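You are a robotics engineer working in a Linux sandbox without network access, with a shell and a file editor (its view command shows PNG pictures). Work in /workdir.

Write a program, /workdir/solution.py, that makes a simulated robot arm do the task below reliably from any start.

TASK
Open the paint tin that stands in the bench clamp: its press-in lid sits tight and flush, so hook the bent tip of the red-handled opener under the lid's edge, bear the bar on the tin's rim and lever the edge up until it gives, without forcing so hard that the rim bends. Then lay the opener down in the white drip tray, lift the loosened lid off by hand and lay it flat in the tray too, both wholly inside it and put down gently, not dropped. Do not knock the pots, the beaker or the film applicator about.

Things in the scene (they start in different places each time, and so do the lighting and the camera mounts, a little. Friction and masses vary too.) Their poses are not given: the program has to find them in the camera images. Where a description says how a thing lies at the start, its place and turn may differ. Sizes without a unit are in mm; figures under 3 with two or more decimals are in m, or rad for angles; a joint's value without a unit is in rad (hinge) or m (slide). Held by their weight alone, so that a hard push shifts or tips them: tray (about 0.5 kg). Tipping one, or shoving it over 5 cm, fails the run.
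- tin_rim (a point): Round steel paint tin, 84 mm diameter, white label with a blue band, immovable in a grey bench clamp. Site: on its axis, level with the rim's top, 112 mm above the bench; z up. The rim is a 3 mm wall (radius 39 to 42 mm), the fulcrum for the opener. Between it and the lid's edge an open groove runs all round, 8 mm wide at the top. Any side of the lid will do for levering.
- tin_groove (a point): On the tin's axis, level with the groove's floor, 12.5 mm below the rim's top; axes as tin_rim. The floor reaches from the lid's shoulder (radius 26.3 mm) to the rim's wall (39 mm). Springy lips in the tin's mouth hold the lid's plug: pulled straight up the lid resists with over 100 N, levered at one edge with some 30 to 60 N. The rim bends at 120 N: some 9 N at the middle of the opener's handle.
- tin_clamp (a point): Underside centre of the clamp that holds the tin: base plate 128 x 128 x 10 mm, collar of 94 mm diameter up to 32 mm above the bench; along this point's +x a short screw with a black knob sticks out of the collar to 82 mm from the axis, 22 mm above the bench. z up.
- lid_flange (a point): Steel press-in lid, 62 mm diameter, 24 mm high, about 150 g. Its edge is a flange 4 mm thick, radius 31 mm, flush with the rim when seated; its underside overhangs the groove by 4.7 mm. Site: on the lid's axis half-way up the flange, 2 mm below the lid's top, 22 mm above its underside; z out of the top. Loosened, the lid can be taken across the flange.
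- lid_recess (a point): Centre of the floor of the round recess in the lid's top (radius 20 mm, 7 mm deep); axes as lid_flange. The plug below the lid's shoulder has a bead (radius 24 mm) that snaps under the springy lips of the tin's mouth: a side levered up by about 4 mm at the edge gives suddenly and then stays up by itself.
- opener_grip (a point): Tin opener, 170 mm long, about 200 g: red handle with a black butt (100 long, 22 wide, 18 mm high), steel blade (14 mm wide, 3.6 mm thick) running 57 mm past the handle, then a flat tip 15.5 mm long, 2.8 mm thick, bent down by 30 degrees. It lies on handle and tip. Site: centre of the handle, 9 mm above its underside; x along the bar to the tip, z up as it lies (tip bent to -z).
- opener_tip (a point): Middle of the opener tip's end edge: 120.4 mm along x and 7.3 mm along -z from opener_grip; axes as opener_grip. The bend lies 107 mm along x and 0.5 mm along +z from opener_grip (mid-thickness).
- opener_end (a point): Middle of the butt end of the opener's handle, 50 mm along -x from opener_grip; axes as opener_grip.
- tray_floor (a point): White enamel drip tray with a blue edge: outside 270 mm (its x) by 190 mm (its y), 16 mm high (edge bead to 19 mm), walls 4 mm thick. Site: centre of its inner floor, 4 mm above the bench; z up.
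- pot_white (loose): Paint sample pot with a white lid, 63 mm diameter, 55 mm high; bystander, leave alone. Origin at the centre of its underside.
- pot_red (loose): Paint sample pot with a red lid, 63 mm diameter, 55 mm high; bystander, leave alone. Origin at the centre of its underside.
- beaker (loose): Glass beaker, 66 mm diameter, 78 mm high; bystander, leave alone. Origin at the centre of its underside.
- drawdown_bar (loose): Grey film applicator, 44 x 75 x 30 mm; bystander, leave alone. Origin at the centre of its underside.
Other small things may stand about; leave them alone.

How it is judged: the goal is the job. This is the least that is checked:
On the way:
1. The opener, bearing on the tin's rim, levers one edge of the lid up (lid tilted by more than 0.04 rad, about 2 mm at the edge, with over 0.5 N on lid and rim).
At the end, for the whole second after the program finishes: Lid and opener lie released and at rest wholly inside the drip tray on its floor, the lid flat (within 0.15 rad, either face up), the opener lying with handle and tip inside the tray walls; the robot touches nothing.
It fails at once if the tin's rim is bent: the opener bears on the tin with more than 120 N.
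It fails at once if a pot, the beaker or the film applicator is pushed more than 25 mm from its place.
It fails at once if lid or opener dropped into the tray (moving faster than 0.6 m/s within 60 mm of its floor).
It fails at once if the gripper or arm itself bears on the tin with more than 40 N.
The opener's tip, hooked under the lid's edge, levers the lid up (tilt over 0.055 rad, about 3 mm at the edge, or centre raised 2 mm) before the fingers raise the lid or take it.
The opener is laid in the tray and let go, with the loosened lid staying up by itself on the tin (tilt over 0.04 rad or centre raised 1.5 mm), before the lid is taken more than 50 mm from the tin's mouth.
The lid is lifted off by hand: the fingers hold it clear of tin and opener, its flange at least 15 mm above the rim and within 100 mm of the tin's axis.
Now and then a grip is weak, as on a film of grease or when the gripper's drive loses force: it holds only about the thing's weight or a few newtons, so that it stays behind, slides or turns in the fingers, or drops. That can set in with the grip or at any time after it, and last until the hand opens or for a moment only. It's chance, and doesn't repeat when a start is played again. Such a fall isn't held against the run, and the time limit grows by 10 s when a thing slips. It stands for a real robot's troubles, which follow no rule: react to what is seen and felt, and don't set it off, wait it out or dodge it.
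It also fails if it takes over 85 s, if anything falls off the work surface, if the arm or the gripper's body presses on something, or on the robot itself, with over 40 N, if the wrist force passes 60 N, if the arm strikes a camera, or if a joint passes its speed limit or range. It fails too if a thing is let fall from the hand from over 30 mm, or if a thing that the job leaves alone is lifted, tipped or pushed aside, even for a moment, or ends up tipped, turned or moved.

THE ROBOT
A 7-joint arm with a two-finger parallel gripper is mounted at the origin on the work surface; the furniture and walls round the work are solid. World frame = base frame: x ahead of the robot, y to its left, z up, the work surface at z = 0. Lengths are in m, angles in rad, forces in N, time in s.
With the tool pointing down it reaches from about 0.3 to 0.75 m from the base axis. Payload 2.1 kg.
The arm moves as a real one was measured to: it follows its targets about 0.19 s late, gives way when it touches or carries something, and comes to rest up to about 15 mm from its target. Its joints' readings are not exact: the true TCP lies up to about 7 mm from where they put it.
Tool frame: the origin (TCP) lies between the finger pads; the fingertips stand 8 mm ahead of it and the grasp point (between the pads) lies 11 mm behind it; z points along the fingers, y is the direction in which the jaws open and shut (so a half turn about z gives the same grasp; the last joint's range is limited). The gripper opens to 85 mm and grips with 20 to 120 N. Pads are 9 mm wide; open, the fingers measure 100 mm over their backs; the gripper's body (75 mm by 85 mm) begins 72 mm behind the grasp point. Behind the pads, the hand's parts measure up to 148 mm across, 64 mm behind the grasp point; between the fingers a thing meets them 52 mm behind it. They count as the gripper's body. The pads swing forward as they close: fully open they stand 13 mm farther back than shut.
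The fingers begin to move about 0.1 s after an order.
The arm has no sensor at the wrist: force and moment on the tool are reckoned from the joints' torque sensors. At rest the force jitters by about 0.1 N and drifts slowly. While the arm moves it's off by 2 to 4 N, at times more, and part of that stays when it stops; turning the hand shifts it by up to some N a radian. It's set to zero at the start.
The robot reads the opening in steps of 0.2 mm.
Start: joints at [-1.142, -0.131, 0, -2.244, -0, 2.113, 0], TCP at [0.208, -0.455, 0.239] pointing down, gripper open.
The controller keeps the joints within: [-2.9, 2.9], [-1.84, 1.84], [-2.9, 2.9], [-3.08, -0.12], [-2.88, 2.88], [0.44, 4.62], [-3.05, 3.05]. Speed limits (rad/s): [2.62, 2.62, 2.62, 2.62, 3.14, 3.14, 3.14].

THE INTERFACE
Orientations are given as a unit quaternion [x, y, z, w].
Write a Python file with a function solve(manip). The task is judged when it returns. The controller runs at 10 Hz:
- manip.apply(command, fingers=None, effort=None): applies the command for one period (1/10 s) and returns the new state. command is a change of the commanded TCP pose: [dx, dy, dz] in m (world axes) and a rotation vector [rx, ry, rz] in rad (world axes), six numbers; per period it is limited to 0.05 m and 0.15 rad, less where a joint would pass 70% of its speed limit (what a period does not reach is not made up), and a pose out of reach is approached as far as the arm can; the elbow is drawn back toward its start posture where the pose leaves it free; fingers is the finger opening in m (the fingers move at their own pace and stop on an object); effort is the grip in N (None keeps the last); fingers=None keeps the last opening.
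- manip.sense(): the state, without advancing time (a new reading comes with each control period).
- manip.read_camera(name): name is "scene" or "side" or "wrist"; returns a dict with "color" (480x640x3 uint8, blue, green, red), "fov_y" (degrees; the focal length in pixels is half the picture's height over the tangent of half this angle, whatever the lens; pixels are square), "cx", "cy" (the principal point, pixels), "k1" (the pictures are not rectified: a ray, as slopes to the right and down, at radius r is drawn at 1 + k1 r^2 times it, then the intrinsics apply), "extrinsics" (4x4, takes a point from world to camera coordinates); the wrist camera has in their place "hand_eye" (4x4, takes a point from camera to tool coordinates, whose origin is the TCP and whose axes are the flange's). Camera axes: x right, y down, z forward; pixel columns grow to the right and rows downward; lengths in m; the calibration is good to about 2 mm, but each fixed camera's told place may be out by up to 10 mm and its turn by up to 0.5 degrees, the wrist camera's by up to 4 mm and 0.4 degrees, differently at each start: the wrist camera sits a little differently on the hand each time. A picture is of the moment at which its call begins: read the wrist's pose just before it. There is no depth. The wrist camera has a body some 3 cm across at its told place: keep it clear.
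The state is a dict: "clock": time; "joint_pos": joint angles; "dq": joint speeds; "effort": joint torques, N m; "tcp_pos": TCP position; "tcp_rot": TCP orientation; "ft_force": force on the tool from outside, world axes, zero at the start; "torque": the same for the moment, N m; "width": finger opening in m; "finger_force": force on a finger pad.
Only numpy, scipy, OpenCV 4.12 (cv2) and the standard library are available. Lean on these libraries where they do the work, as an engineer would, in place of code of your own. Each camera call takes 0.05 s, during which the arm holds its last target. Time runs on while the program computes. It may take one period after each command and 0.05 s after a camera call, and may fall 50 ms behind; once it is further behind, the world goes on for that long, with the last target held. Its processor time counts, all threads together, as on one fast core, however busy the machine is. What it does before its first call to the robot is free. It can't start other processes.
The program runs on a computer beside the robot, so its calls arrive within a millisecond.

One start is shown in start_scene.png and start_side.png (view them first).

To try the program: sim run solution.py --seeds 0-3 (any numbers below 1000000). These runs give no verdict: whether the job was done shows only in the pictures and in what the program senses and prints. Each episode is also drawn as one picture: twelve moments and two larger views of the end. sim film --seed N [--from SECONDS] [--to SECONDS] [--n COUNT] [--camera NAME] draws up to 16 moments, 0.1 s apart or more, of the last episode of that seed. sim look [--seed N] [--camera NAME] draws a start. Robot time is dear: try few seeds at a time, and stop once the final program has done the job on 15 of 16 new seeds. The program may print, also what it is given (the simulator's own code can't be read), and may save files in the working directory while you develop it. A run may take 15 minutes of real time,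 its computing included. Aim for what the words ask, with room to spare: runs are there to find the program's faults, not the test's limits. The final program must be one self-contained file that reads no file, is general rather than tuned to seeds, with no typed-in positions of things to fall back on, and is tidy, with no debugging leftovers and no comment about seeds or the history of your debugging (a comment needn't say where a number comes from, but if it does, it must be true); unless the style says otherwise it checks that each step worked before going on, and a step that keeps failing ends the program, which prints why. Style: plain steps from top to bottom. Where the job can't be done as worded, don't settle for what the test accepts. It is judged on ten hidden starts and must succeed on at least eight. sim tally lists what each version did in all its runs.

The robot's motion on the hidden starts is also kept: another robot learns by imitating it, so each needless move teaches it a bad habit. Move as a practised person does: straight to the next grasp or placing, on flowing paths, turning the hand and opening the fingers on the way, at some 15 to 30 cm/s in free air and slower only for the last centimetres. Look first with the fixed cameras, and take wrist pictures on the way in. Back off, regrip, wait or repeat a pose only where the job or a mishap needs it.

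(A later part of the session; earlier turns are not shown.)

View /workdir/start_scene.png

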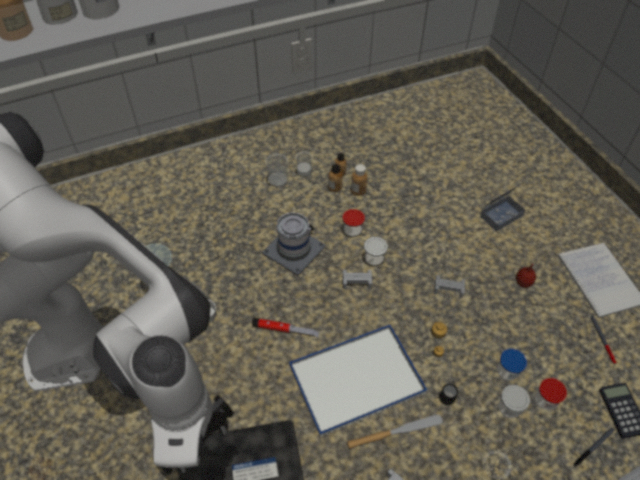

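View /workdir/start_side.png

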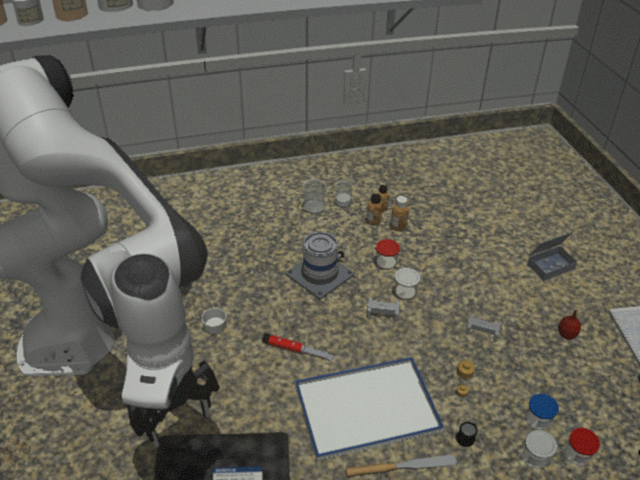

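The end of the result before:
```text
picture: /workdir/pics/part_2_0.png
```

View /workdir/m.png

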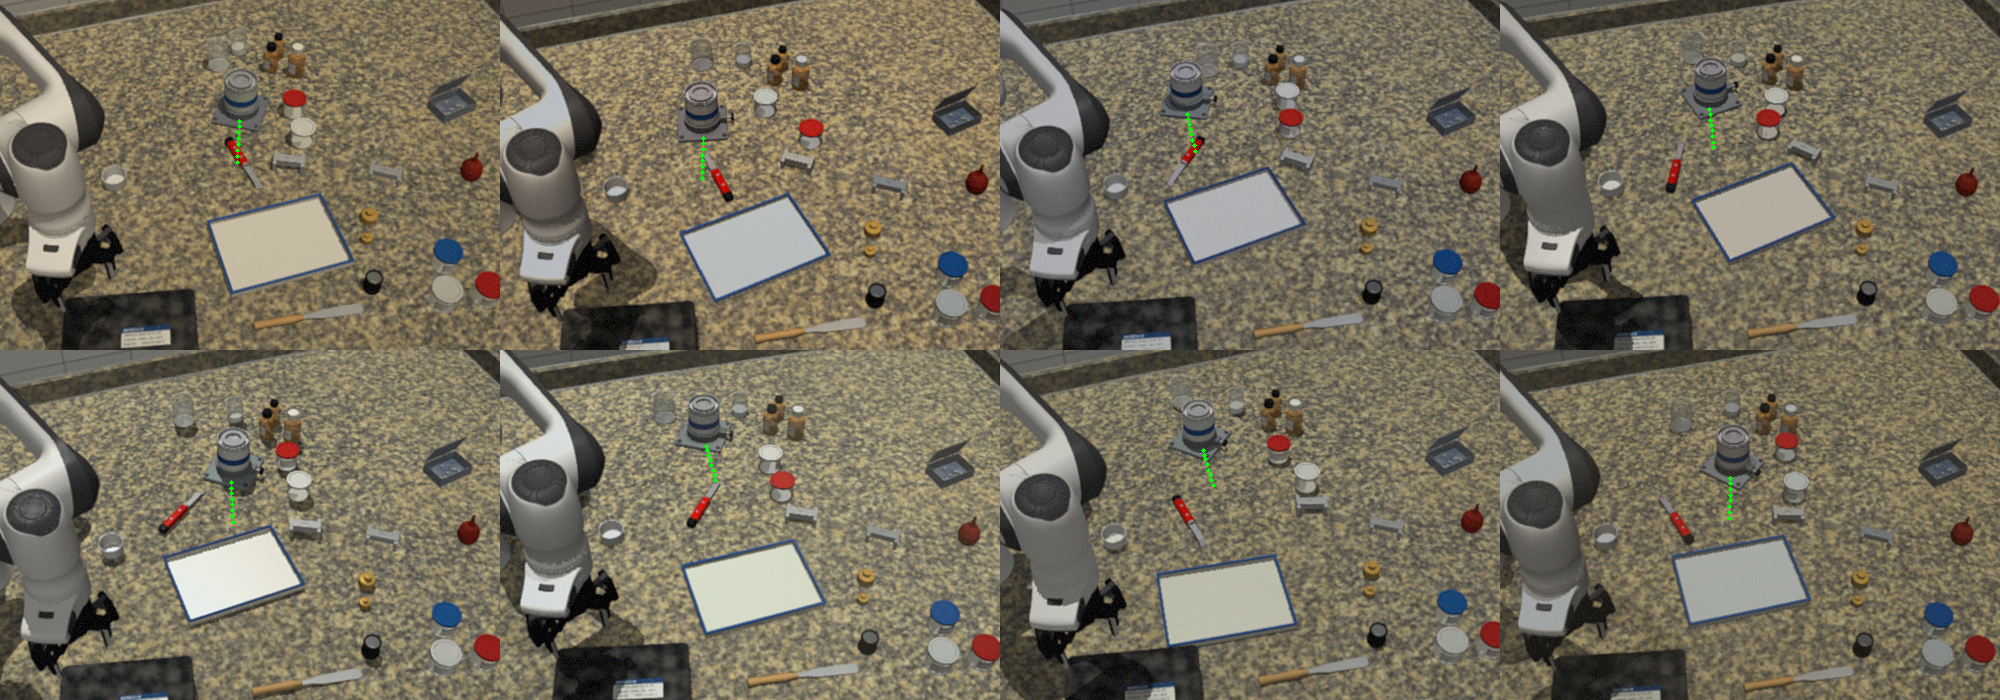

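```bash
cd /workdir && cat > emu.py <<'E'

# ---- test-only: loosen the grip at chosen moments (function name, nth call, delay, mode)
_plan=None; _calls={}; _due=[]
def _hook(name):
    f=globals()[name]
    def g(arm,*a,**k):
        _calls[name]=_calls.get(name,0)+1
        for n,i,d,mode in _plan:
            if n==name and i==_calls[name]: _due.append([arm.now+d,mode,None])
        return f(arm,*a,**k)
    globals()[name]=g
for _n in ('push_handle_down','carry_to_tin','lift_lid','lay_lid','lay_opener','hook_tip','withdraw'): _hook(_n)
_ap=_Rec.apply
def _apply(s,c,fingers=None,effort=None):
    st=s.m.sense()
    if _due and st['clock']>=_due[0][0]:
        e=_due[0]
        if e[2] is None: e[2]=st['width']+st['finger_force']*0.00005; print('EMU',e[1],st['clock'])
        if e[1]=='drop':
            fingers=e[2]+0.008
            if st['clock']>e[0]+0.3: _due.pop(0)
        elif fingers>e[2] or (st['clock']>e[0]+.5 and st['finger_force']<0.2): _due.pop(0); print('EMU over',st['clock'])
        else: fingers=e[2]-0.0004
    return _ap(s,c,fingers,effort)
_Rec.apply=_apply
_rc=_Rec.read_camera
def _read(s,n):
    global _plan
    c=_rc(s,n)
    if _plan is None: _plan=PLANS.get(int(c['color'].sum()%100000),[])
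    return c
_Rec.read_camera=_read
E
cat > plans.py <<'E'
PLANS={54769:[('push_handle_down',1,1.2,'weak'),('lift_lid',1,0.45,'drop')],
80546:[('carry_to_tin',1,1.3,'drop'),('lay_lid',1,1.2,'drop')]}
E
cat dev.py rec.py emu.py plans.py > try.py && sim run try.py --seeds 3,4 | cut -c1-200
```

```text
seed 3: stopped at 33.81 s: the arm or the gripper's body pressed on something with over 40 N (arm wrist1 on wall_shelf_c0) (33.81 s)
  peaks (forces smoothed over 0.04 s; joint_speed as a share of its limit): {'wrist_N': 13.45, 'joint_speed': 0.78}
  printed:
       survey [0.62 0.21 0.11] Tray(centre=array([ 0.63, -0.19,  0.  ]), turn=0.17984869460377206) Pose(origin=array([ 0.46, -0.03,  0.01]), heading=1.1633160352559602, pitch=0.0)
       mount [-0.44  0.37  0.33] 0.13585496024421673
       opener 2.4 Pose(origin=array([ 0.46, -0.03,  0.01]), heading=1.1811507562460903, pitch=0.0) [-1.24 -0.66  0.44 -2.08  2.13  1.44]
       opener 3.05 Pose(origin=array([ 0.46, -0.03,  0.01]), heading=1.183352573889688, pitch=0.0) [-0.59 -2.05  0.8  -1.97 -4.34  3.91]
       closed 4.05 0.017115000000000002 100.97029315193481 [-1.44  0.66  0.45  0.9   0.67  1.54] [-0.54 -1.41  0.06]
       shift [-0.03 -0.03 -0.03 -0.06]
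       shift [-0.01 -0.02 -0.02 -0.06]
       shift [ 0.01 -0.09  0.01 -0.06]
       held [-9.61 -0.1  -0.91] [ 0.3  -0.72]
       shift [ 0.1  -0.26  0.07 -0.33]
       tin [619.09 220.29 111.85] [ 3.66  9.5  -0.15] [42, 40, 39] 111
       shift [ 0.05 -0.29  0.08 -0.28]
       tin [620.27 220.61 112.95] [1.17 0.32 1.1 ] [40, 45, 18] 84
       touch 8.65 200.2/0.4/-4.1 198.6/-0.8/-3.9 196.0/-1.3/-3.6 192.8/-1.1/-4.6 189.5/-0.6/-5.0 186.6/-0.2/-4.3 184.5/-0.3/-4.5 183.1/-1.1/-3.2 182.6/-2.4/-2.3
       tip 8.65 [-33.67  -1.34  -9.86] heel [-38.64  -1.33   0.61]
    EMU weak 9.85
       shift [-0.02  0.02 -0.05 -0.14]
       shift [-0.74  0.62  0.44  0.88]
       shift [-0.87  0.86  0.52  1.17]
       stroke 70:[ 1.  -2.   0.6] 64:[ 2.8 -0.2  0.1] 53:[ 3.4  0.6 -1.2] 41:[ 2.8  0.7 -0.1] 27:[2.1 0.2 0.9] 15:[ 1.5  0.4 -1.5] 6:[ 2.3  0.4 -2.2]
       lift 10.73 40 34 0.485906527670733
       shift [ 1.06  2.95 -0.45 -8.48]
       touch 18.4 117.9/1.4/-5.1 112.0/0.6/-3.8 106.6/-0.0/-3.4 100.4/0.1/-2.7 92.9/-0.1/-2.8 84.7/0.0/-3.0 76.1/0.2/-2.6 67.3/0.3/-4.1 59.0/0.2/-2.4 51.0/-0.4/-2.3 42.7/-1.3/-2.1 34.0/-1.8/-2.7 25.8/
    EMU over 18.4
       laid [[ 40.57  51.44   7.52]
     [-93.19 -54.12  14.82]]
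       lid [619.87 222.81 117.95] [-0.4  2.2  0. ] 0.63
       lid [620.47 223.41 117.95] [0.6 0.6 0. ] 0.4
       touch 23.25 127.3/-0.7/-1.6 124.7/0.1/-0.5 121.9/0.3/-0.9 121.5/0.2/6.2 121.4/-2.3/6.5
       closed 23.65 0.007172 49.748768985766674 [-0.9   2.4  -0.2   1.76 -0.58  2.35] [ 0.63 -0.68 -1.35]
    EMU drop 24.15
       lifted -1.9/7.2 -3.4/7.2 -3.3/7.2 -3.2/7.2 -4.6/7.2 -3.3/7.2 -1.6/17.4 -2.3/17.6
    the lid slipped: it left the fingers
       fallen [0.04 0.5  0.02]
    log 54769
seed 4: ran (14.35 s)
  peaks (forces smoothed over 0.04 s; joint_speed as a share of its limit): {'wrist_N': 5.83, 'joint_speed': 0.37}
  printed:
       survey [0.66 0.13 0.11] Tray(centre=array([ 0.56, -0.22,  0.  ]), turn=-0.05158449820845323) Pose(origin=array([ 0.48, -0.03,  0.01]), heading=1.762144534340874, pitch=0.0)
       mount [ 0.24  0.93 -3.23] 0.04388000482225607
       opener 2.4 Pose(origin=array([ 0.49, -0.04,  0.01]), heading=1.8028137933690853, pitch=0.0) [ 0.35  3.99 -1.1   1.81  2.97  2.47]
       opener 3.05 Pose(origin=array([ 0.49, -0.04,  0.01]), heading=1.8028084257944181, pitch=0.0) [-0.2  -1.39  0.34 -0.74 -0.02 -5.17]
       closed 4.05 0.017115000000000002 100.6791808269918 [-0.59  0.92 -0.22  0.77  0.59  2.69] [0.66 2.07 5.29]
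       shift [ 0.06  0.05 -0.   -0.06]
       shift [-0.07  0.18  0.04 -0.02]
       shift [ 0.04  0.1   0.08 -0.  ]
       held [-10.21   0.64  -1.64] [-0.62 -0.07]
    EMU drop 5.45
    the opener slipped: it left the fingers
       laid [[-20.63 290.9    1.7 ]
     [-98.03 139.09   9.  ]]
       opener 10.05 None [ 0.43 -2.41 -2.92 -4.58  5.23 -0.89]
       opener 11.25 None [-0.66 -0.93 -3.34  0.09  5.58 -0.72]
       closed 13.0 0.013529000000000001 100.3529379182146 [-0.51  0.53 -0.84 -1.91  4.3   1.25] [ 2.2   3.69 -1.22]
    stopped: the opener does not lie with its rivets up, so it cannot be used
    log 80546
seed 3 drawn, picture: /workdir/pics/film_39_3.png
seed 4 drawn, picture: /workdir/pics/film_39_4.png
2 run
```

```bash
cd /workdir && cp d/run_54769.pkl d/run_n.pkl; cp d/run_80546.pkl d/run_o.pkl; python3 - <<'E'
import pickle,cv2,numpy as np
_,p=pickle.load(open('d/run_n.pkl','rb')); a=[x[2]['color'] for x in p if x[0]!='wrist']; w=[x[2]['color'] for x in p if x[0]=='wrist']
_,p=pickle.load(open('d/run_o.pkl','rb')); w2=[x[2]['color'] for x in p if x[0]=='wrist']
print(len(a),len(w2))
cv2.imwrite('m.png',np.vstack([np.hstack([a[0],a[2],a[3]]),np.hstack([w[-1],w2[-3],w2[-2]]),np.hstack([w2[-6],w2[-5],w2[-1]])]))
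E
```

View /workdir/m.png

```text
4 13
```

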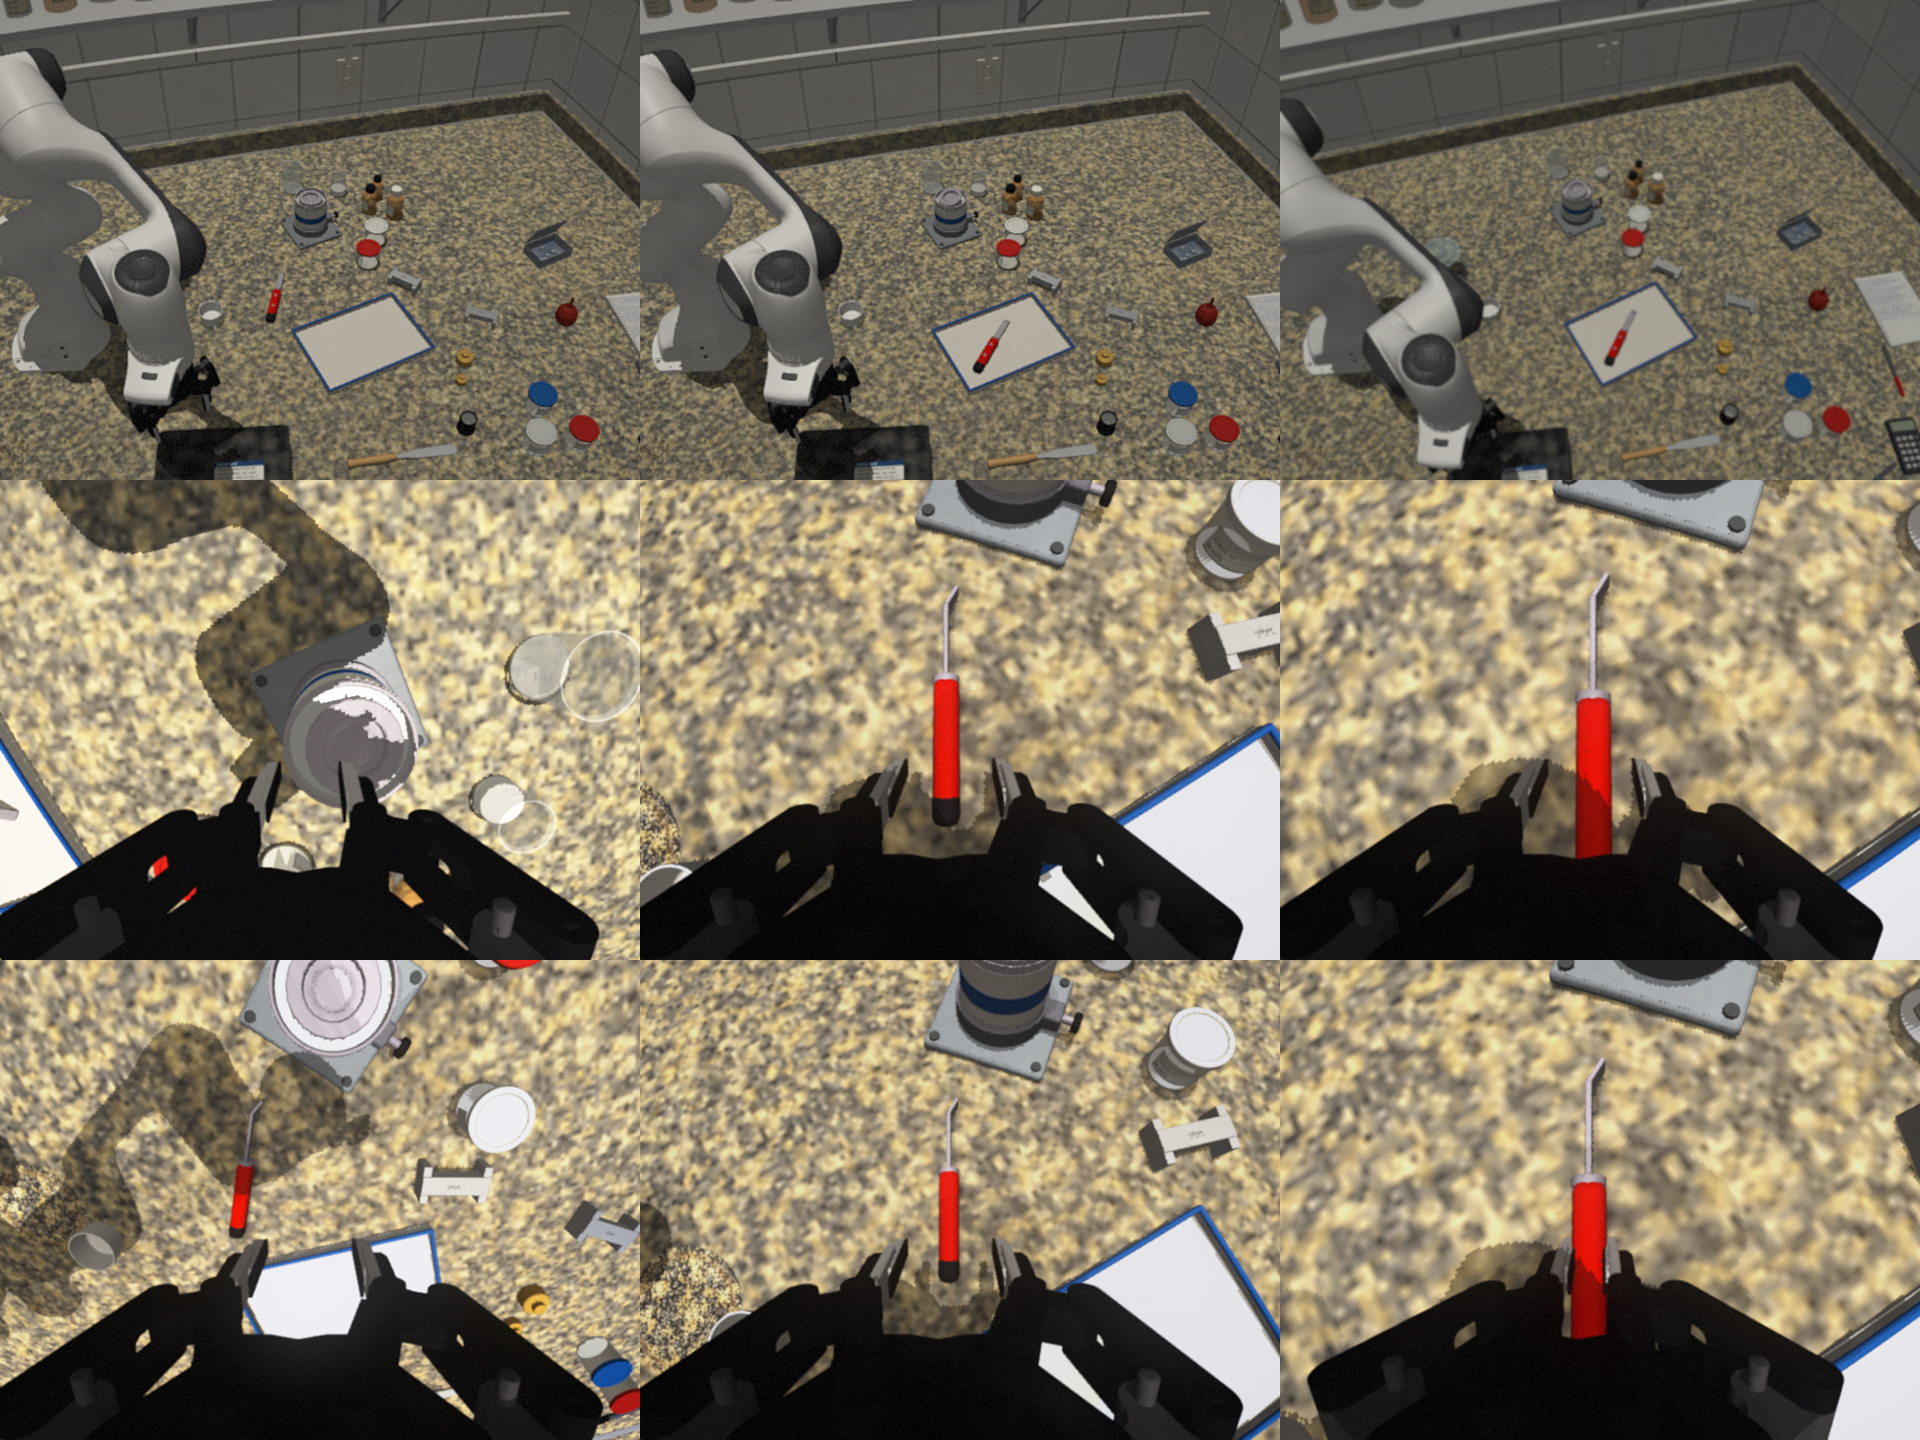

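```bash
cd /workdir && cat > ed.py <<'E'
s=open('dev.py').read()
def rep(a,b):
    global s
    assert s.count(a)==1,(s.count(a),a)
    s=s.replace(a,b)
a=s.index('def find_fallen_lid'); b=s.index('def find_rivets')
s=s[:a]+'''def new_patches(before, view):
    """The places of lid-sized patches on the bench that were not in the earlier picture."""
    change = cv2.absdiff(*[cv2.GaussianBlur(v.img, (0, 0), 1.2) for v in (before, view)]).max(2)
    changed = cv2.morphologyEx((change > 14).astype(np.uint8), cv2.MORPH_CLOSE, np.ones((3, 3)))
    core = cv2.morphologyEx(changed, cv2.MORPH_OPEN, cv2.getStructuringElement(cv2.MORPH_ELLIPSE, (13, 13)))
    boxes = [rectangle(view.on_plane(pixels, 0.016)) for pixels in blobs(core, 120)]
    print('   patches', [(c, round(l, 3), round(w, 3)) for c, l, w, _ in boxes]) #D
    return [centre for centre, length, width, _ in boxes if 0.032 < width and length < 0.11 and in_reach(centre)]


'''+s[b:]
a=s.index('def find_lid_again'); b=s.index('def take_lid_to_tray')
s=s[:a]+'''def find_fallen_lid(arm, first_views, opener):
    """A new patch on whose place both fixed cameras agree and that is not the opener."""
    one, other = map(new_patches, first_views, step_back(arm))
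    for lid in ((a + b) / 2 for a in one for b in other if np.linalg.norm(a - b) < 0.03):
        if gap_to_opener(lid, opener) > 0.025:
            return at_height(lid, LID_HEIGHT)
    return None


'''+s[b:]
rep("find_lid_again(arm, first_views, [tin, opener.origin])","find_fallen_lid(arm, first_views, opener)")
rep('raise Slipped("it is not where it was expected")','raise Failed("the lid is nowhere to be seen")')
rep('''def span_lid(arm, lid):
    """Take a fallen lid, whichever face is up, right across."""
    arm.travel(lid + 0.06 * UP, azimuth(lid) + LEVER_SIDE + np.pi / 2, 0.0, over=RIM_Z + 0.06)''','''def span_lid(arm, lid, tin):
    """Take a fallen lid, whichever face is up, right across, the fingers side-on to the tin."""
    arm.travel(lid + 0.08 * UP, within_wrist_range(azimuth(tin - lid), lid), 0.0, over=RIM_Z + 0.06)''')
rep("span_lid(arm, fallen)","span_lid(arm, fallen, tin)")
rep('''    return np.hypot(*(arm.goal[:3] - tin)[:2]) < 0.08 and locate_lid(arm.look()[0], tin + 0.005 * UP, 0.012) is not None''',
'''    near = np.hypot(*(arm.goal[:3] - tin)[:2]) < 0.14
    return near and locate_lid(arm.look()[0], tin + 0.005 * UP, 0.012) is not None''')
rep("if the hand is still over the tin","if the hand is still near the tin")
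rep('''        if self.state["width"] < self.least_width:''','''        if np.linalg.norm(self.state["ft_force"]) > 35:
            raise Failed("the hand has run into something")
        if self.state["width"] < self.least_width:''')
open('dev.py','w').write(s)
E
python3 ed.py; sed -i 's/fingers=e\[2\]-0.0004/fingers=e[2]-0.0001/' emu.py
cat > plans.py <<'E'
PLANS={54769:[('push_handle_down',1,1.2,'weak'),('lift_lid',1,0.25,'drop')],
80546:[('lay_opener',1,0.7,'drop'),('lay_lid',1,0.9,'drop')]}
E
cat dev.py rec.py emu.py plans.py > try.py && sim run try.py --seeds 3,4 | cut -c1-200
```

```text
seed 3: ran (95.3 s)
  peaks (forces smoothed over 0.04 s; joint_speed as a share of its limit): {'wrist_N': 22.65, 'joint_speed': 0.27}
  printed:
       survey [0.62 0.21 0.11] Tray(centre=array([ 0.63, -0.19,  0.  ]), turn=0.17984869460377206) Pose(origin=array([ 0.46, -0.03,  0.01]), heading=1.1633160352559602, pitch=0.0)
       mount [-0.44  0.37  0.33] 0.13585496024421673
       opener 2.4 Pose(origin=array([ 0.46, -0.03,  0.01]), heading=1.1811507562460903, pitch=0.0) [-1.24 -0.66  0.44 -2.08  2.13  1.44]
       opener 3.05 Pose(origin=array([ 0.46, -0.03,  0.01]), heading=1.183352573889688, pitch=0.0) [-0.59 -2.05  0.8  -1.97 -4.34  3.91]
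       closed 4.05 0.017115000000000002 100.97029315193481 [-1.44  0.66  0.45  0.9   0.67  1.54] [-0.54 -1.41  0.06]
       shift [-0.03 -0.03 -0.03 -0.06]
       shift [-0.01 -0.02 -0.02 -0.06]
       shift [ 0.01 -0.09  0.01 -0.06]
       held [-9.61 -0.1  -0.91] [ 0.3  -0.72]
       shift [ 0.1  -0.26  0.07 -0.33]
       tin [619.09 220.29 111.85] [ 3.66  9.5  -0.15] [42, 40, 39] 111
       shift [ 0.05 -0.29  0.08 -0.28]
       tin [620.27 220.61 112.95] [1.17 0.32 1.1 ] [40, 45, 18] 84
       touch 8.65 200.2/0.4/-4.1 198.6/-0.8/-3.9 196.0/-1.3/-3.6 192.8/-1.1/-4.6 189.5/-0.6/-5.0 186.6/-0.2/-4.3 184.5/-0.3/-4.5 183.1/-1.1/-3.2 182.6/-2.4/-2.3
       tip 8.65 [-33.67  -1.34  -9.86] heel [-38.64  -1.33   0.61]
    EMU weak 9.85
    EMU over 10.45
    the opener slipped in the stroke
       hooked None None
    the opener slipped: it came off the tin
       laid [[ 63.7  396.37   1.7 ]
     [  8.37 235.2    9.  ]]
       opener 14.0 Pose(origin=array([ 0.6 ,  0.09, -0.01]), heading=1.4505138179319725, pitch=0.0) [ 2.06 -1.69 -2.37 -3.75 -4.17  3.13]
       opener 14.65 Pose(origin=array([0.6 , 0.09, 0.  ]), heading=1.4585065783972047, pitch=0.0) [ 0.31 -0.47  0.25  4.66  0.07 -0.42]
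       closed 15.55 0.019723 99.67556899582587 [-6.28  3.37 -6.39  2.26 14.37  8.38] [-1.46 -6.05  5.63]
       shift [-0.   -0.47 -0.06 -0.15]
       shift [ 0.06 -0.5   0.03 -0.13]
       shift [ 0.1  -0.49  0.02 -0.1 ]
       held [-9.3   1.55 -6.16] [3.39 2.42]
       shift [ 0.18 -0.94  0.08 -0.45]
    the opener slipped: it moved in the fingers
       no touch 23.2 72:[-0.3 -1.7 -0.2] 71:[-0.3 -1.5 -0.1] 71:[ 0.4 -1.5  0.7] 71:[ 0.8 -1.6  1. ] 70:[ 1.  -2.   0.6] 69:[ 1.2 -2.2  0.4] 68:[ 1.5 -2.   0.6] 67:[ 2.2 -1.2  0.5] 66:[ 2.8 -0.4  0.2]
       laid [[ 52.08  59.36   1.7 ]
     [-78.06 -50.64   9.  ]]
       opener 26.0 Pose(origin=array([ 0.59, -0.22,  0.01]), heading=0.8713004092123413, pitch=0.0) [ 2.13 -0.41 -0.15 -2.89 -5.29  0.52]
       opener 26.65 Pose(origin=array([ 0.59, -0.22,  0.01]), heading=0.8724450870618197, pitch=0.0) [-0.32 -0.42  1.09  2.46 -1.53 -0.26]
       closed 27.65 0.017115000000000002 100.607927954361 [ 0.1   0.45  0.97 -0.28 -1.45  0.41] [-0.89 -3.32 -4.61]
       shift [ 0.   -0.    0.02 -0.04]
       shift [-0.    0.09  0.11 -0.01]
       shift [-0.   -0.15 -0.1   0.07]
       held [-9.12 -0.05 -1.12] [ 0.09 -0.5 ]
       shift [ 0.12 -0.26  0.05 -0.3 ]
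       tin [619.73 208.65 104.64] [ 4.29 -2.15 -7.36] [19, 13, 26] 17
       shift [ 0.12 -0.24  0.07 -0.31]
       tin [620.15 220.39 113.48] [4.72 9.6  1.48] [38, 43, 23] 85
       touch 32.25 200.1/1.4/-4.3 198.0/1.1/-4.9 196.8/0.4/-4.1 194.9/-0.8/-3.6 191.5/-1.6/-3.3 187.5/-1.1/-4.7 184.0/-0.2/-3.2 183.1/0.4/-1.6 183.1/-1.4/-1.9
       tip 32.25 [-33.4   -2.22 -10.52] heel [-38.35  -2.21  -0.05]
       shift [ 0.05 -0.11  0.03 -0.41]
       shift [-0.05  0.12  0.03  0.14]
       shift [-0.06  0.21  0.04  0.27]
       stroke 70:[ 0.7 -2.6  0.4] 64:[ 2.7 -0.6 -0. ] 54:[ 3.2  0.3 -1.1] 41:[ 2.6  0.7 -0.4] 27:[ 1.9  0.2 -0.8] 16:[ 2.2  1.  -1.1] 6:[ 2.1  0.7 -1.6]
       lift 10.40 40 34 0.399831329640098
       shift [-0.03  0.05  0.05  0.06]
       touch 40.5 20.8/-0.7/-4.9 13.8/-0.6/-4.5 12.1/0.1/-3.4 11.9/-1.1/4.1 12.0/-3.6/2.0
       laid [[ 41.92  51.91   6.83]
     [-92.59 -52.71  14.13]]
       lid [619.75 222.79 118.48] [-0.4  2.4  0. ] 0.62
       lid [620.35 223.59 118.48] [0.6 0.8 0. ] 0.41
       touch 45.35 127.9/-0.8/-1.7 125.3/0.1/-1.5 122.5/0.3/-2.8 121.6/0.2/-1.1 121.4/-1.9/4.8
       closed 45.75 0.007172 49.59931462344798 [-1.08  2.3  -0.25  1.95  0.12  2.1 ] [-3.1  -0.94 -0.76]
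    EMU drop 46.05
       lifted -1.2/7.2 -4.0/7.2 -4.5/7.2 -4.6/7.2 -2.4/17.4 -2.5/17.6 -1.8/17.6 -2.6/17.6
    the lid slipped: it left the fingers
       lid [619.35 219.39 118.48] [-0.8 -1.   0. ] 0.57
       lid [619.35 219.79 118.48] [-0.8 -0.6  0. ] 0.42
       lid [619.55 219.79 118.48] [0.2 0.  0. ] 0.38
       touch 51.2 141.1/-0.7/-2.1 139.4/-0.3/-1.7 137.2/-0.2/-1.6 134.6/-0.2/-1.4 131.7/-0.2/-2.1 128.8/-0.1/-1.5 125.9/-0.1/-2.1 123.0/-0.2/-2.1 121.7/-0.2/3.6 121.6/-1.7/4.3
       closed 51.7 0.0 0.0 [-0.35  2.35  0.35  3.35  0.51  0.  ] [-3.12 -0.82 -3.25]
    the lid slipped: the fingers got no firm hold
       lid [619.15 220.19 118.48] [-1.  -0.2  0. ] 0.36
       lid [619.55 219.59 118.48] [-0.6 -0.8  0. ] 0.39
       lid [619.35 219.99 118.48] [-0.2  0.4  0. ] 0.38
       touch 56.35 141.7/-1.0/-1.5 139.8/-0.8/-1.5 137.4/-0.7/-0.9 134.7/-0.4/-0.1 131.8/-0.3/-0.8 128.8/-0.2/-1.2 125.7/-0.1/-0.5 122.8/-0.0/-1.6 121.8/-0.0/0.7 121.7/-1.8/2.1
       closed 56.85 0.0 0.0 [ 0.08  2.39  0.46  3.8  -0.3   1.71] [-1.21 -0.85 -2.36]
    the lid slipped: the fingers got no firm hold
       lid [619.35 219.99 118.48] [-0.8 -0.4  0. ] 0.33
    the lid has snapped shut again
       opener 61.25 Pose(origin=array([ 0.58, -0.22,  0.02]), heading=0.8311172794903404, pitch=0.0) [ 2.1  -1.56 -3.44 -3.36  1.9  -7.7 ]
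       opener 61.9 Pose(origin=array([ 0.58, -0.22,  0.01]), heading=0.8384316935604861, pitch=0.0) [-0.23 -0.05  0.83 -0.63 -2.94 -0.28]
       closed 62.9 0.01793 86.8441227358926 [-0.62  0.04  0.45 -7.86  2.6   5.76] [-0.47 -2.03 -1.47]
       shift [-0.11  2.24  0.41  0.83]
    the opener slipped: it moved in the fingers
       touch 66.0 102.8/-1.8/-3.3 97.6/-2.1/-3.6 90.8/-1.8/-3.2 83.1/-1.2/-2.6 74.8/-0.8/-3.5 66.4/-0.7/-3.3 57.8/-1.0/-3.3 48.9/-1.3/-4.7 40.1/-1.3/-4.7 31.7/-1.2/-4.3 24.3/-1.0/-3.6 18.8/-0.8/11.7 1
       laid [[ 44.78  48.36   1.7 ]
     [-90.4  -55.38   9.  ]]
       opener 68.8 Pose(origin=array([ 0.58, -0.23,  0.01]), heading=0.8356404608974576, pitch=0.0) [ 0.4   0.35 -1.34 -2.46 -6.48 -3.9 ]
       opener 69.45 Pose(origin=array([ 0.58, -0.22,  0.01]), heading=0.8457949182518607, pitch=0.0) [ 0.39  0.61  0.65 -0.39 -0.69  0.18]
       closed 70.45 0.017115000000000002 100.65871068587425 [-0.57  0.61  0.5  -0.71 -0.94  2.6 ] [ 0.8  -3.13 -2.58]
       shift [-0.08 -0.04 -0.05 -0.07]
       shift [-0.17 -0.06  0.13 -0.12]
       shift [-0.04  0.02 -0.06 -0.1 ]
       held [-9.59 -0.08 -0.82] [ 0.11 -0.22]
       shift [ 0.03 -0.22  0.03 -0.38]
       tin [618.08 218.83 111.12] [-1.15 -1.32 -2.35] [23, 29, 23] 52
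       shift [ 0.04 -0.2   0.03 -0.37]
       tin [619.39 219.86 111.95] [1.31 1.04 0.82] [46, 50, 17] 61
       touch 75.05 198.6/-0.0/-4.4 196.5/-0.1/-2.7 194.3/-0.2/-3.8 191.4/-0.3/-3.5 188.3/-0.1/-2.9 185.7/-0.0/-2.4 183.3/-0.4/-0.1 182.6/-0.9/0.6 182.3/-2.9/1.5
       tip 75.05 [-33.55  -2.1   -9.71] heel [-38.45  -2.06   0.78]
       shift [-0.01 -0.09 -0.17 -0.22]
       shift [-0.08  0.12 -0.01  0.13]
       shift [-0.08  0.27 -0.01  0.23]
       stroke 71:[ 0.6 -2.4  0.7] 64:[ 1.4 -1.3  0.3] 54:[ 2.6  0.1 -0.9] 41:[ 3.3  1.1 -0.3] 27:[ 2.7 -0.2 -0.5] 16:[ 2.6  0.8 -1. ] 6:[ 3.2  0.  -1.1]
       lift 10.56 40 34 1.332610789678274
       shift [-0.    0.08  0.   -0.03]
       touch 83.3 20.9/-0.8/-4.2 13.8/-0.8/-4.7 12.2/-0.0/-4.1 12.0/-1.2/-2.4 12.1/-3.8/1.9
       laid [[ 42.    51.78   7.43]
     [-92.69 -52.6   14.73]]
       lid [620.19 222.86 116.95] [0.8 3.  0. ] 0.65
       lid [620.99 223.46 116.95] [0.8 0.6 0. ] 0.41
       touch 88.15 126.3/-0.6/-1.3 123.7/0.1/-1.9 121.3/0.3/11.7 121.4/-0.2/3.4 121.3/-3.3/7.7
       closed 88.55 0.007498 49.4957143445788 [-0.91  2.38 -0.4   0.37 -0.82  1.81] [ 0.46 -1.32 -0.17]
       lifted -1.2/7.5 -3.1/7.5 -4.2/7.5 -3.7/7.5 -4.7/7.5 -5.2/7.5 -4.6/7.5 -3.6/7.5
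       touch 92.75 36.7/-0.7/-3.7 32.8/-0.8/-3.4 30.3/0.3/-2.8 27.9/0.3/-0.2 27.8/-0.1/-0.7 27.6/-3.0/1.4
       lid [ 700.02 -206.58   28.  ] [1.6 1.2 0. ] 0.57
       lid at [ 71.79 -29.11  28.  ]
    done: opener and lid lie in the tray
    log 54769
seed 4: ran (46.8 s)
  peaks (forces smoothed over 0.04 s; joint_speed as a share of its limit): {'wrist_N': 14.31, 'joint_speed': 0.42}
  printed:
       survey [0.66 0.13 0.11] Tray(centre=array([ 0.56, -0.22,  0.  ]), turn=-0.05158449820845323) Pose(origin=array([ 0.48, -0.03,  0.01]), heading=1.762144534340874, pitch=0.0)
       mount [ 0.24  0.93 -3.23] 0.04388000482225607
       opener 2.4 Pose(origin=array([ 0.49, -0.04,  0.01]), heading=1.8028137933690853, pitch=0.0) [ 0.35  3.99 -1.1   1.81  2.97  2.47]
       opener 3.05 Pose(origin=array([ 0.49, -0.04,  0.01]), heading=1.8028084257944181, pitch=0.0) [-0.2  -1.39  0.34 -0.74 -0.02 -5.17]
       closed 4.05 0.017115000000000002 100.6791808269918 [-0.59  0.92 -0.22  0.77  0.59  2.69] [0.66 2.07 5.29]
       shift [ 0.06  0.05 -0.   -0.06]
       shift [-0.07  0.18  0.04 -0.02]
       shift [ 0.04  0.1   0.08 -0.  ]
       held [-10.21   0.64  -1.64] [-0.62 -0.07]
       shift [ 0.13  0.09  0.16 -0.19]
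       tin [668.36 134.43 112.18] [-0.    7.08  0.18] [63, 51, 40] 137
       shift [ 0.1   0.01  0.13 -0.2 ]
       tin [669.39 134.18 111.8 ] [ 1.04 -0.25 -0.38] [56, 49, 46] 149
       touch 8.65 200.2/-0.0/-3.4 198.3/-1.6/-2.9 194.9/-1.9/-3.1 191.0/-0.9/-3.0 187.7/0.3/-2.2 185.5/0.6/-1.8 183.7/-0.2/-2.1 182.4/-1.2/0.5 182.0/-2.6/1.5
       tip 8.65 [-34.13  -1.79 -10.16] heel [-39.01  -1.62   0.34]
       shift [0.02 0.23 0.16 0.02]
       shift [-0.11  0.45  0.19  0.18]
       shift [-0.11  0.49  0.11  0.35]
       stroke 71:[ 0.9 -1.7  0.7] 64:[ 2.7 -0.1  0.2] 54:[ 2.5  0.4 -1.1] 41:[ 3.1  0.9 -0.5] 27:[ 3.   1.7 -0.3] 16:[ 3.5  1.7 -0.7] 6:[ 4.1  1.  -0.7]
       lift 9.97 40 34 0.7217374875800285
    EMU drop 14.85
       shift [0.04 0.33 0.17 0.18]
    the opener slipped: it left the fingers
       laid [[ 23.82 205.72   1.7 ]
     [103.96  55.34   9.  ]]
       opener 19.3 Pose(origin=array([ 0.66, -0.14,  0.02]), heading=1.8990128159373876, pitch=0.0) [ 0.42  0.8   0.04  2.64 -0.58  5.48]
       opener 19.95 Pose(origin=array([ 0.66, -0.14,  0.02]), heading=1.8979349595309754, pitch=0.0) [ 0.26  0.83  0.39  4.26  1.53 -5.99]
       closed 20.85 0.01793 98.94126848892483 [-0.01  3.09 -2.5   3.31  1.27 -0.09] [ 1.8  -0.47  3.09]
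       shift [-0.05  0.14 -0.12  0.1 ]
       touch 23.75 22.6/2.4/3.3 24.4/-0.1/0.0 23.6/-5.9/2.4
       laid [[ 46.35  50.28   5.79]
     [-86.29 -56.7   13.09]]
       lid [671.99 135.78 116.8 ] [2.6 1.6 0. ] 0.68
       lid [673.39 135.98 116.8 ] [1.4 0.2 0. ] 0.51
       touch 28.7 126.2/-0.4/-1.0 123.7/0.2/1.1 121.5/0.2/8.2 121.6/-0.6/9.2 121.5/-3.5/10.8
       closed 29.1 0.007498 49.747985424251056 [-0.16  1.94 -0.24  3.65 -0.62  3.63] [ 2.58 -1.26  1.19]
       lifted 0.6/7.5 -1.6/7.5 -2.5/7.5 -3.2/7.5 -2.9/7.5 -3.4/7.5 -3.1/7.5 -1.4/7.5
    EMU drop 30.8
    the lid slipped: it left the fingers
       patches [(array([-0.12,  1.16,  0.  ]), 0.398, 0.072), (array([-0.2 ,  0.77,  0.  ]), 0.097, 0.031), (array([0.18, 0.53, 0.  ]), 0.157, 0.04), (array([0.23, 0.41, 0.  ]), 0.061, 0.035), (array(
       patches [(array([-0.17,  0.89,  0.  ]), 0.09, 0.03), (array([-0.13,  0.67,  0.  ]), 0.311, 0.078), (array([0.12, 0.31, 0.  ]), 0.358, 0.044), (array([0.68, 0.2 , 0.  ]), 0.043, 0.039), (array([
       lid [ 685.32 -122.91   24.  ] [ 5.4 -3.2  0. ] 0.4
       closed 40.85 0.056887 85.8053671522066 [-1.14 -0.19 -2.04  4.04  0.66  0.34] [1.17 1.35 4.77]
       lifted 4.4/56.9 0.3/56.9 -1.8/56.9 -2.5/56.9 -2.2/56.9 -3.3/56.9 -1.5/56.9 -1.1/56.9 -1.3/56.9 -1.3/56.9 -0.6/56.9 -0.9/56.9
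       touch 44.25 37.2/-0.8/-2.5 32.9/-0.9/-2.3 30.5/0.1/-0.9 29.7/0.0/-0.0 29.1/-2.0/0.5
       lid [ 638.5  -252.74   28.  ] [-3.2  8.6  0. ] 0.34
       lid at [ 66.36 -21.58  28.  ]
    done: opener and lid lie in the tray
    log 80546
seed 3 drawn, picture: /workdir/pics/film_41_3.png
seed 4 drawn, picture: /workdir/pics/film_41_4.png
2 run
```

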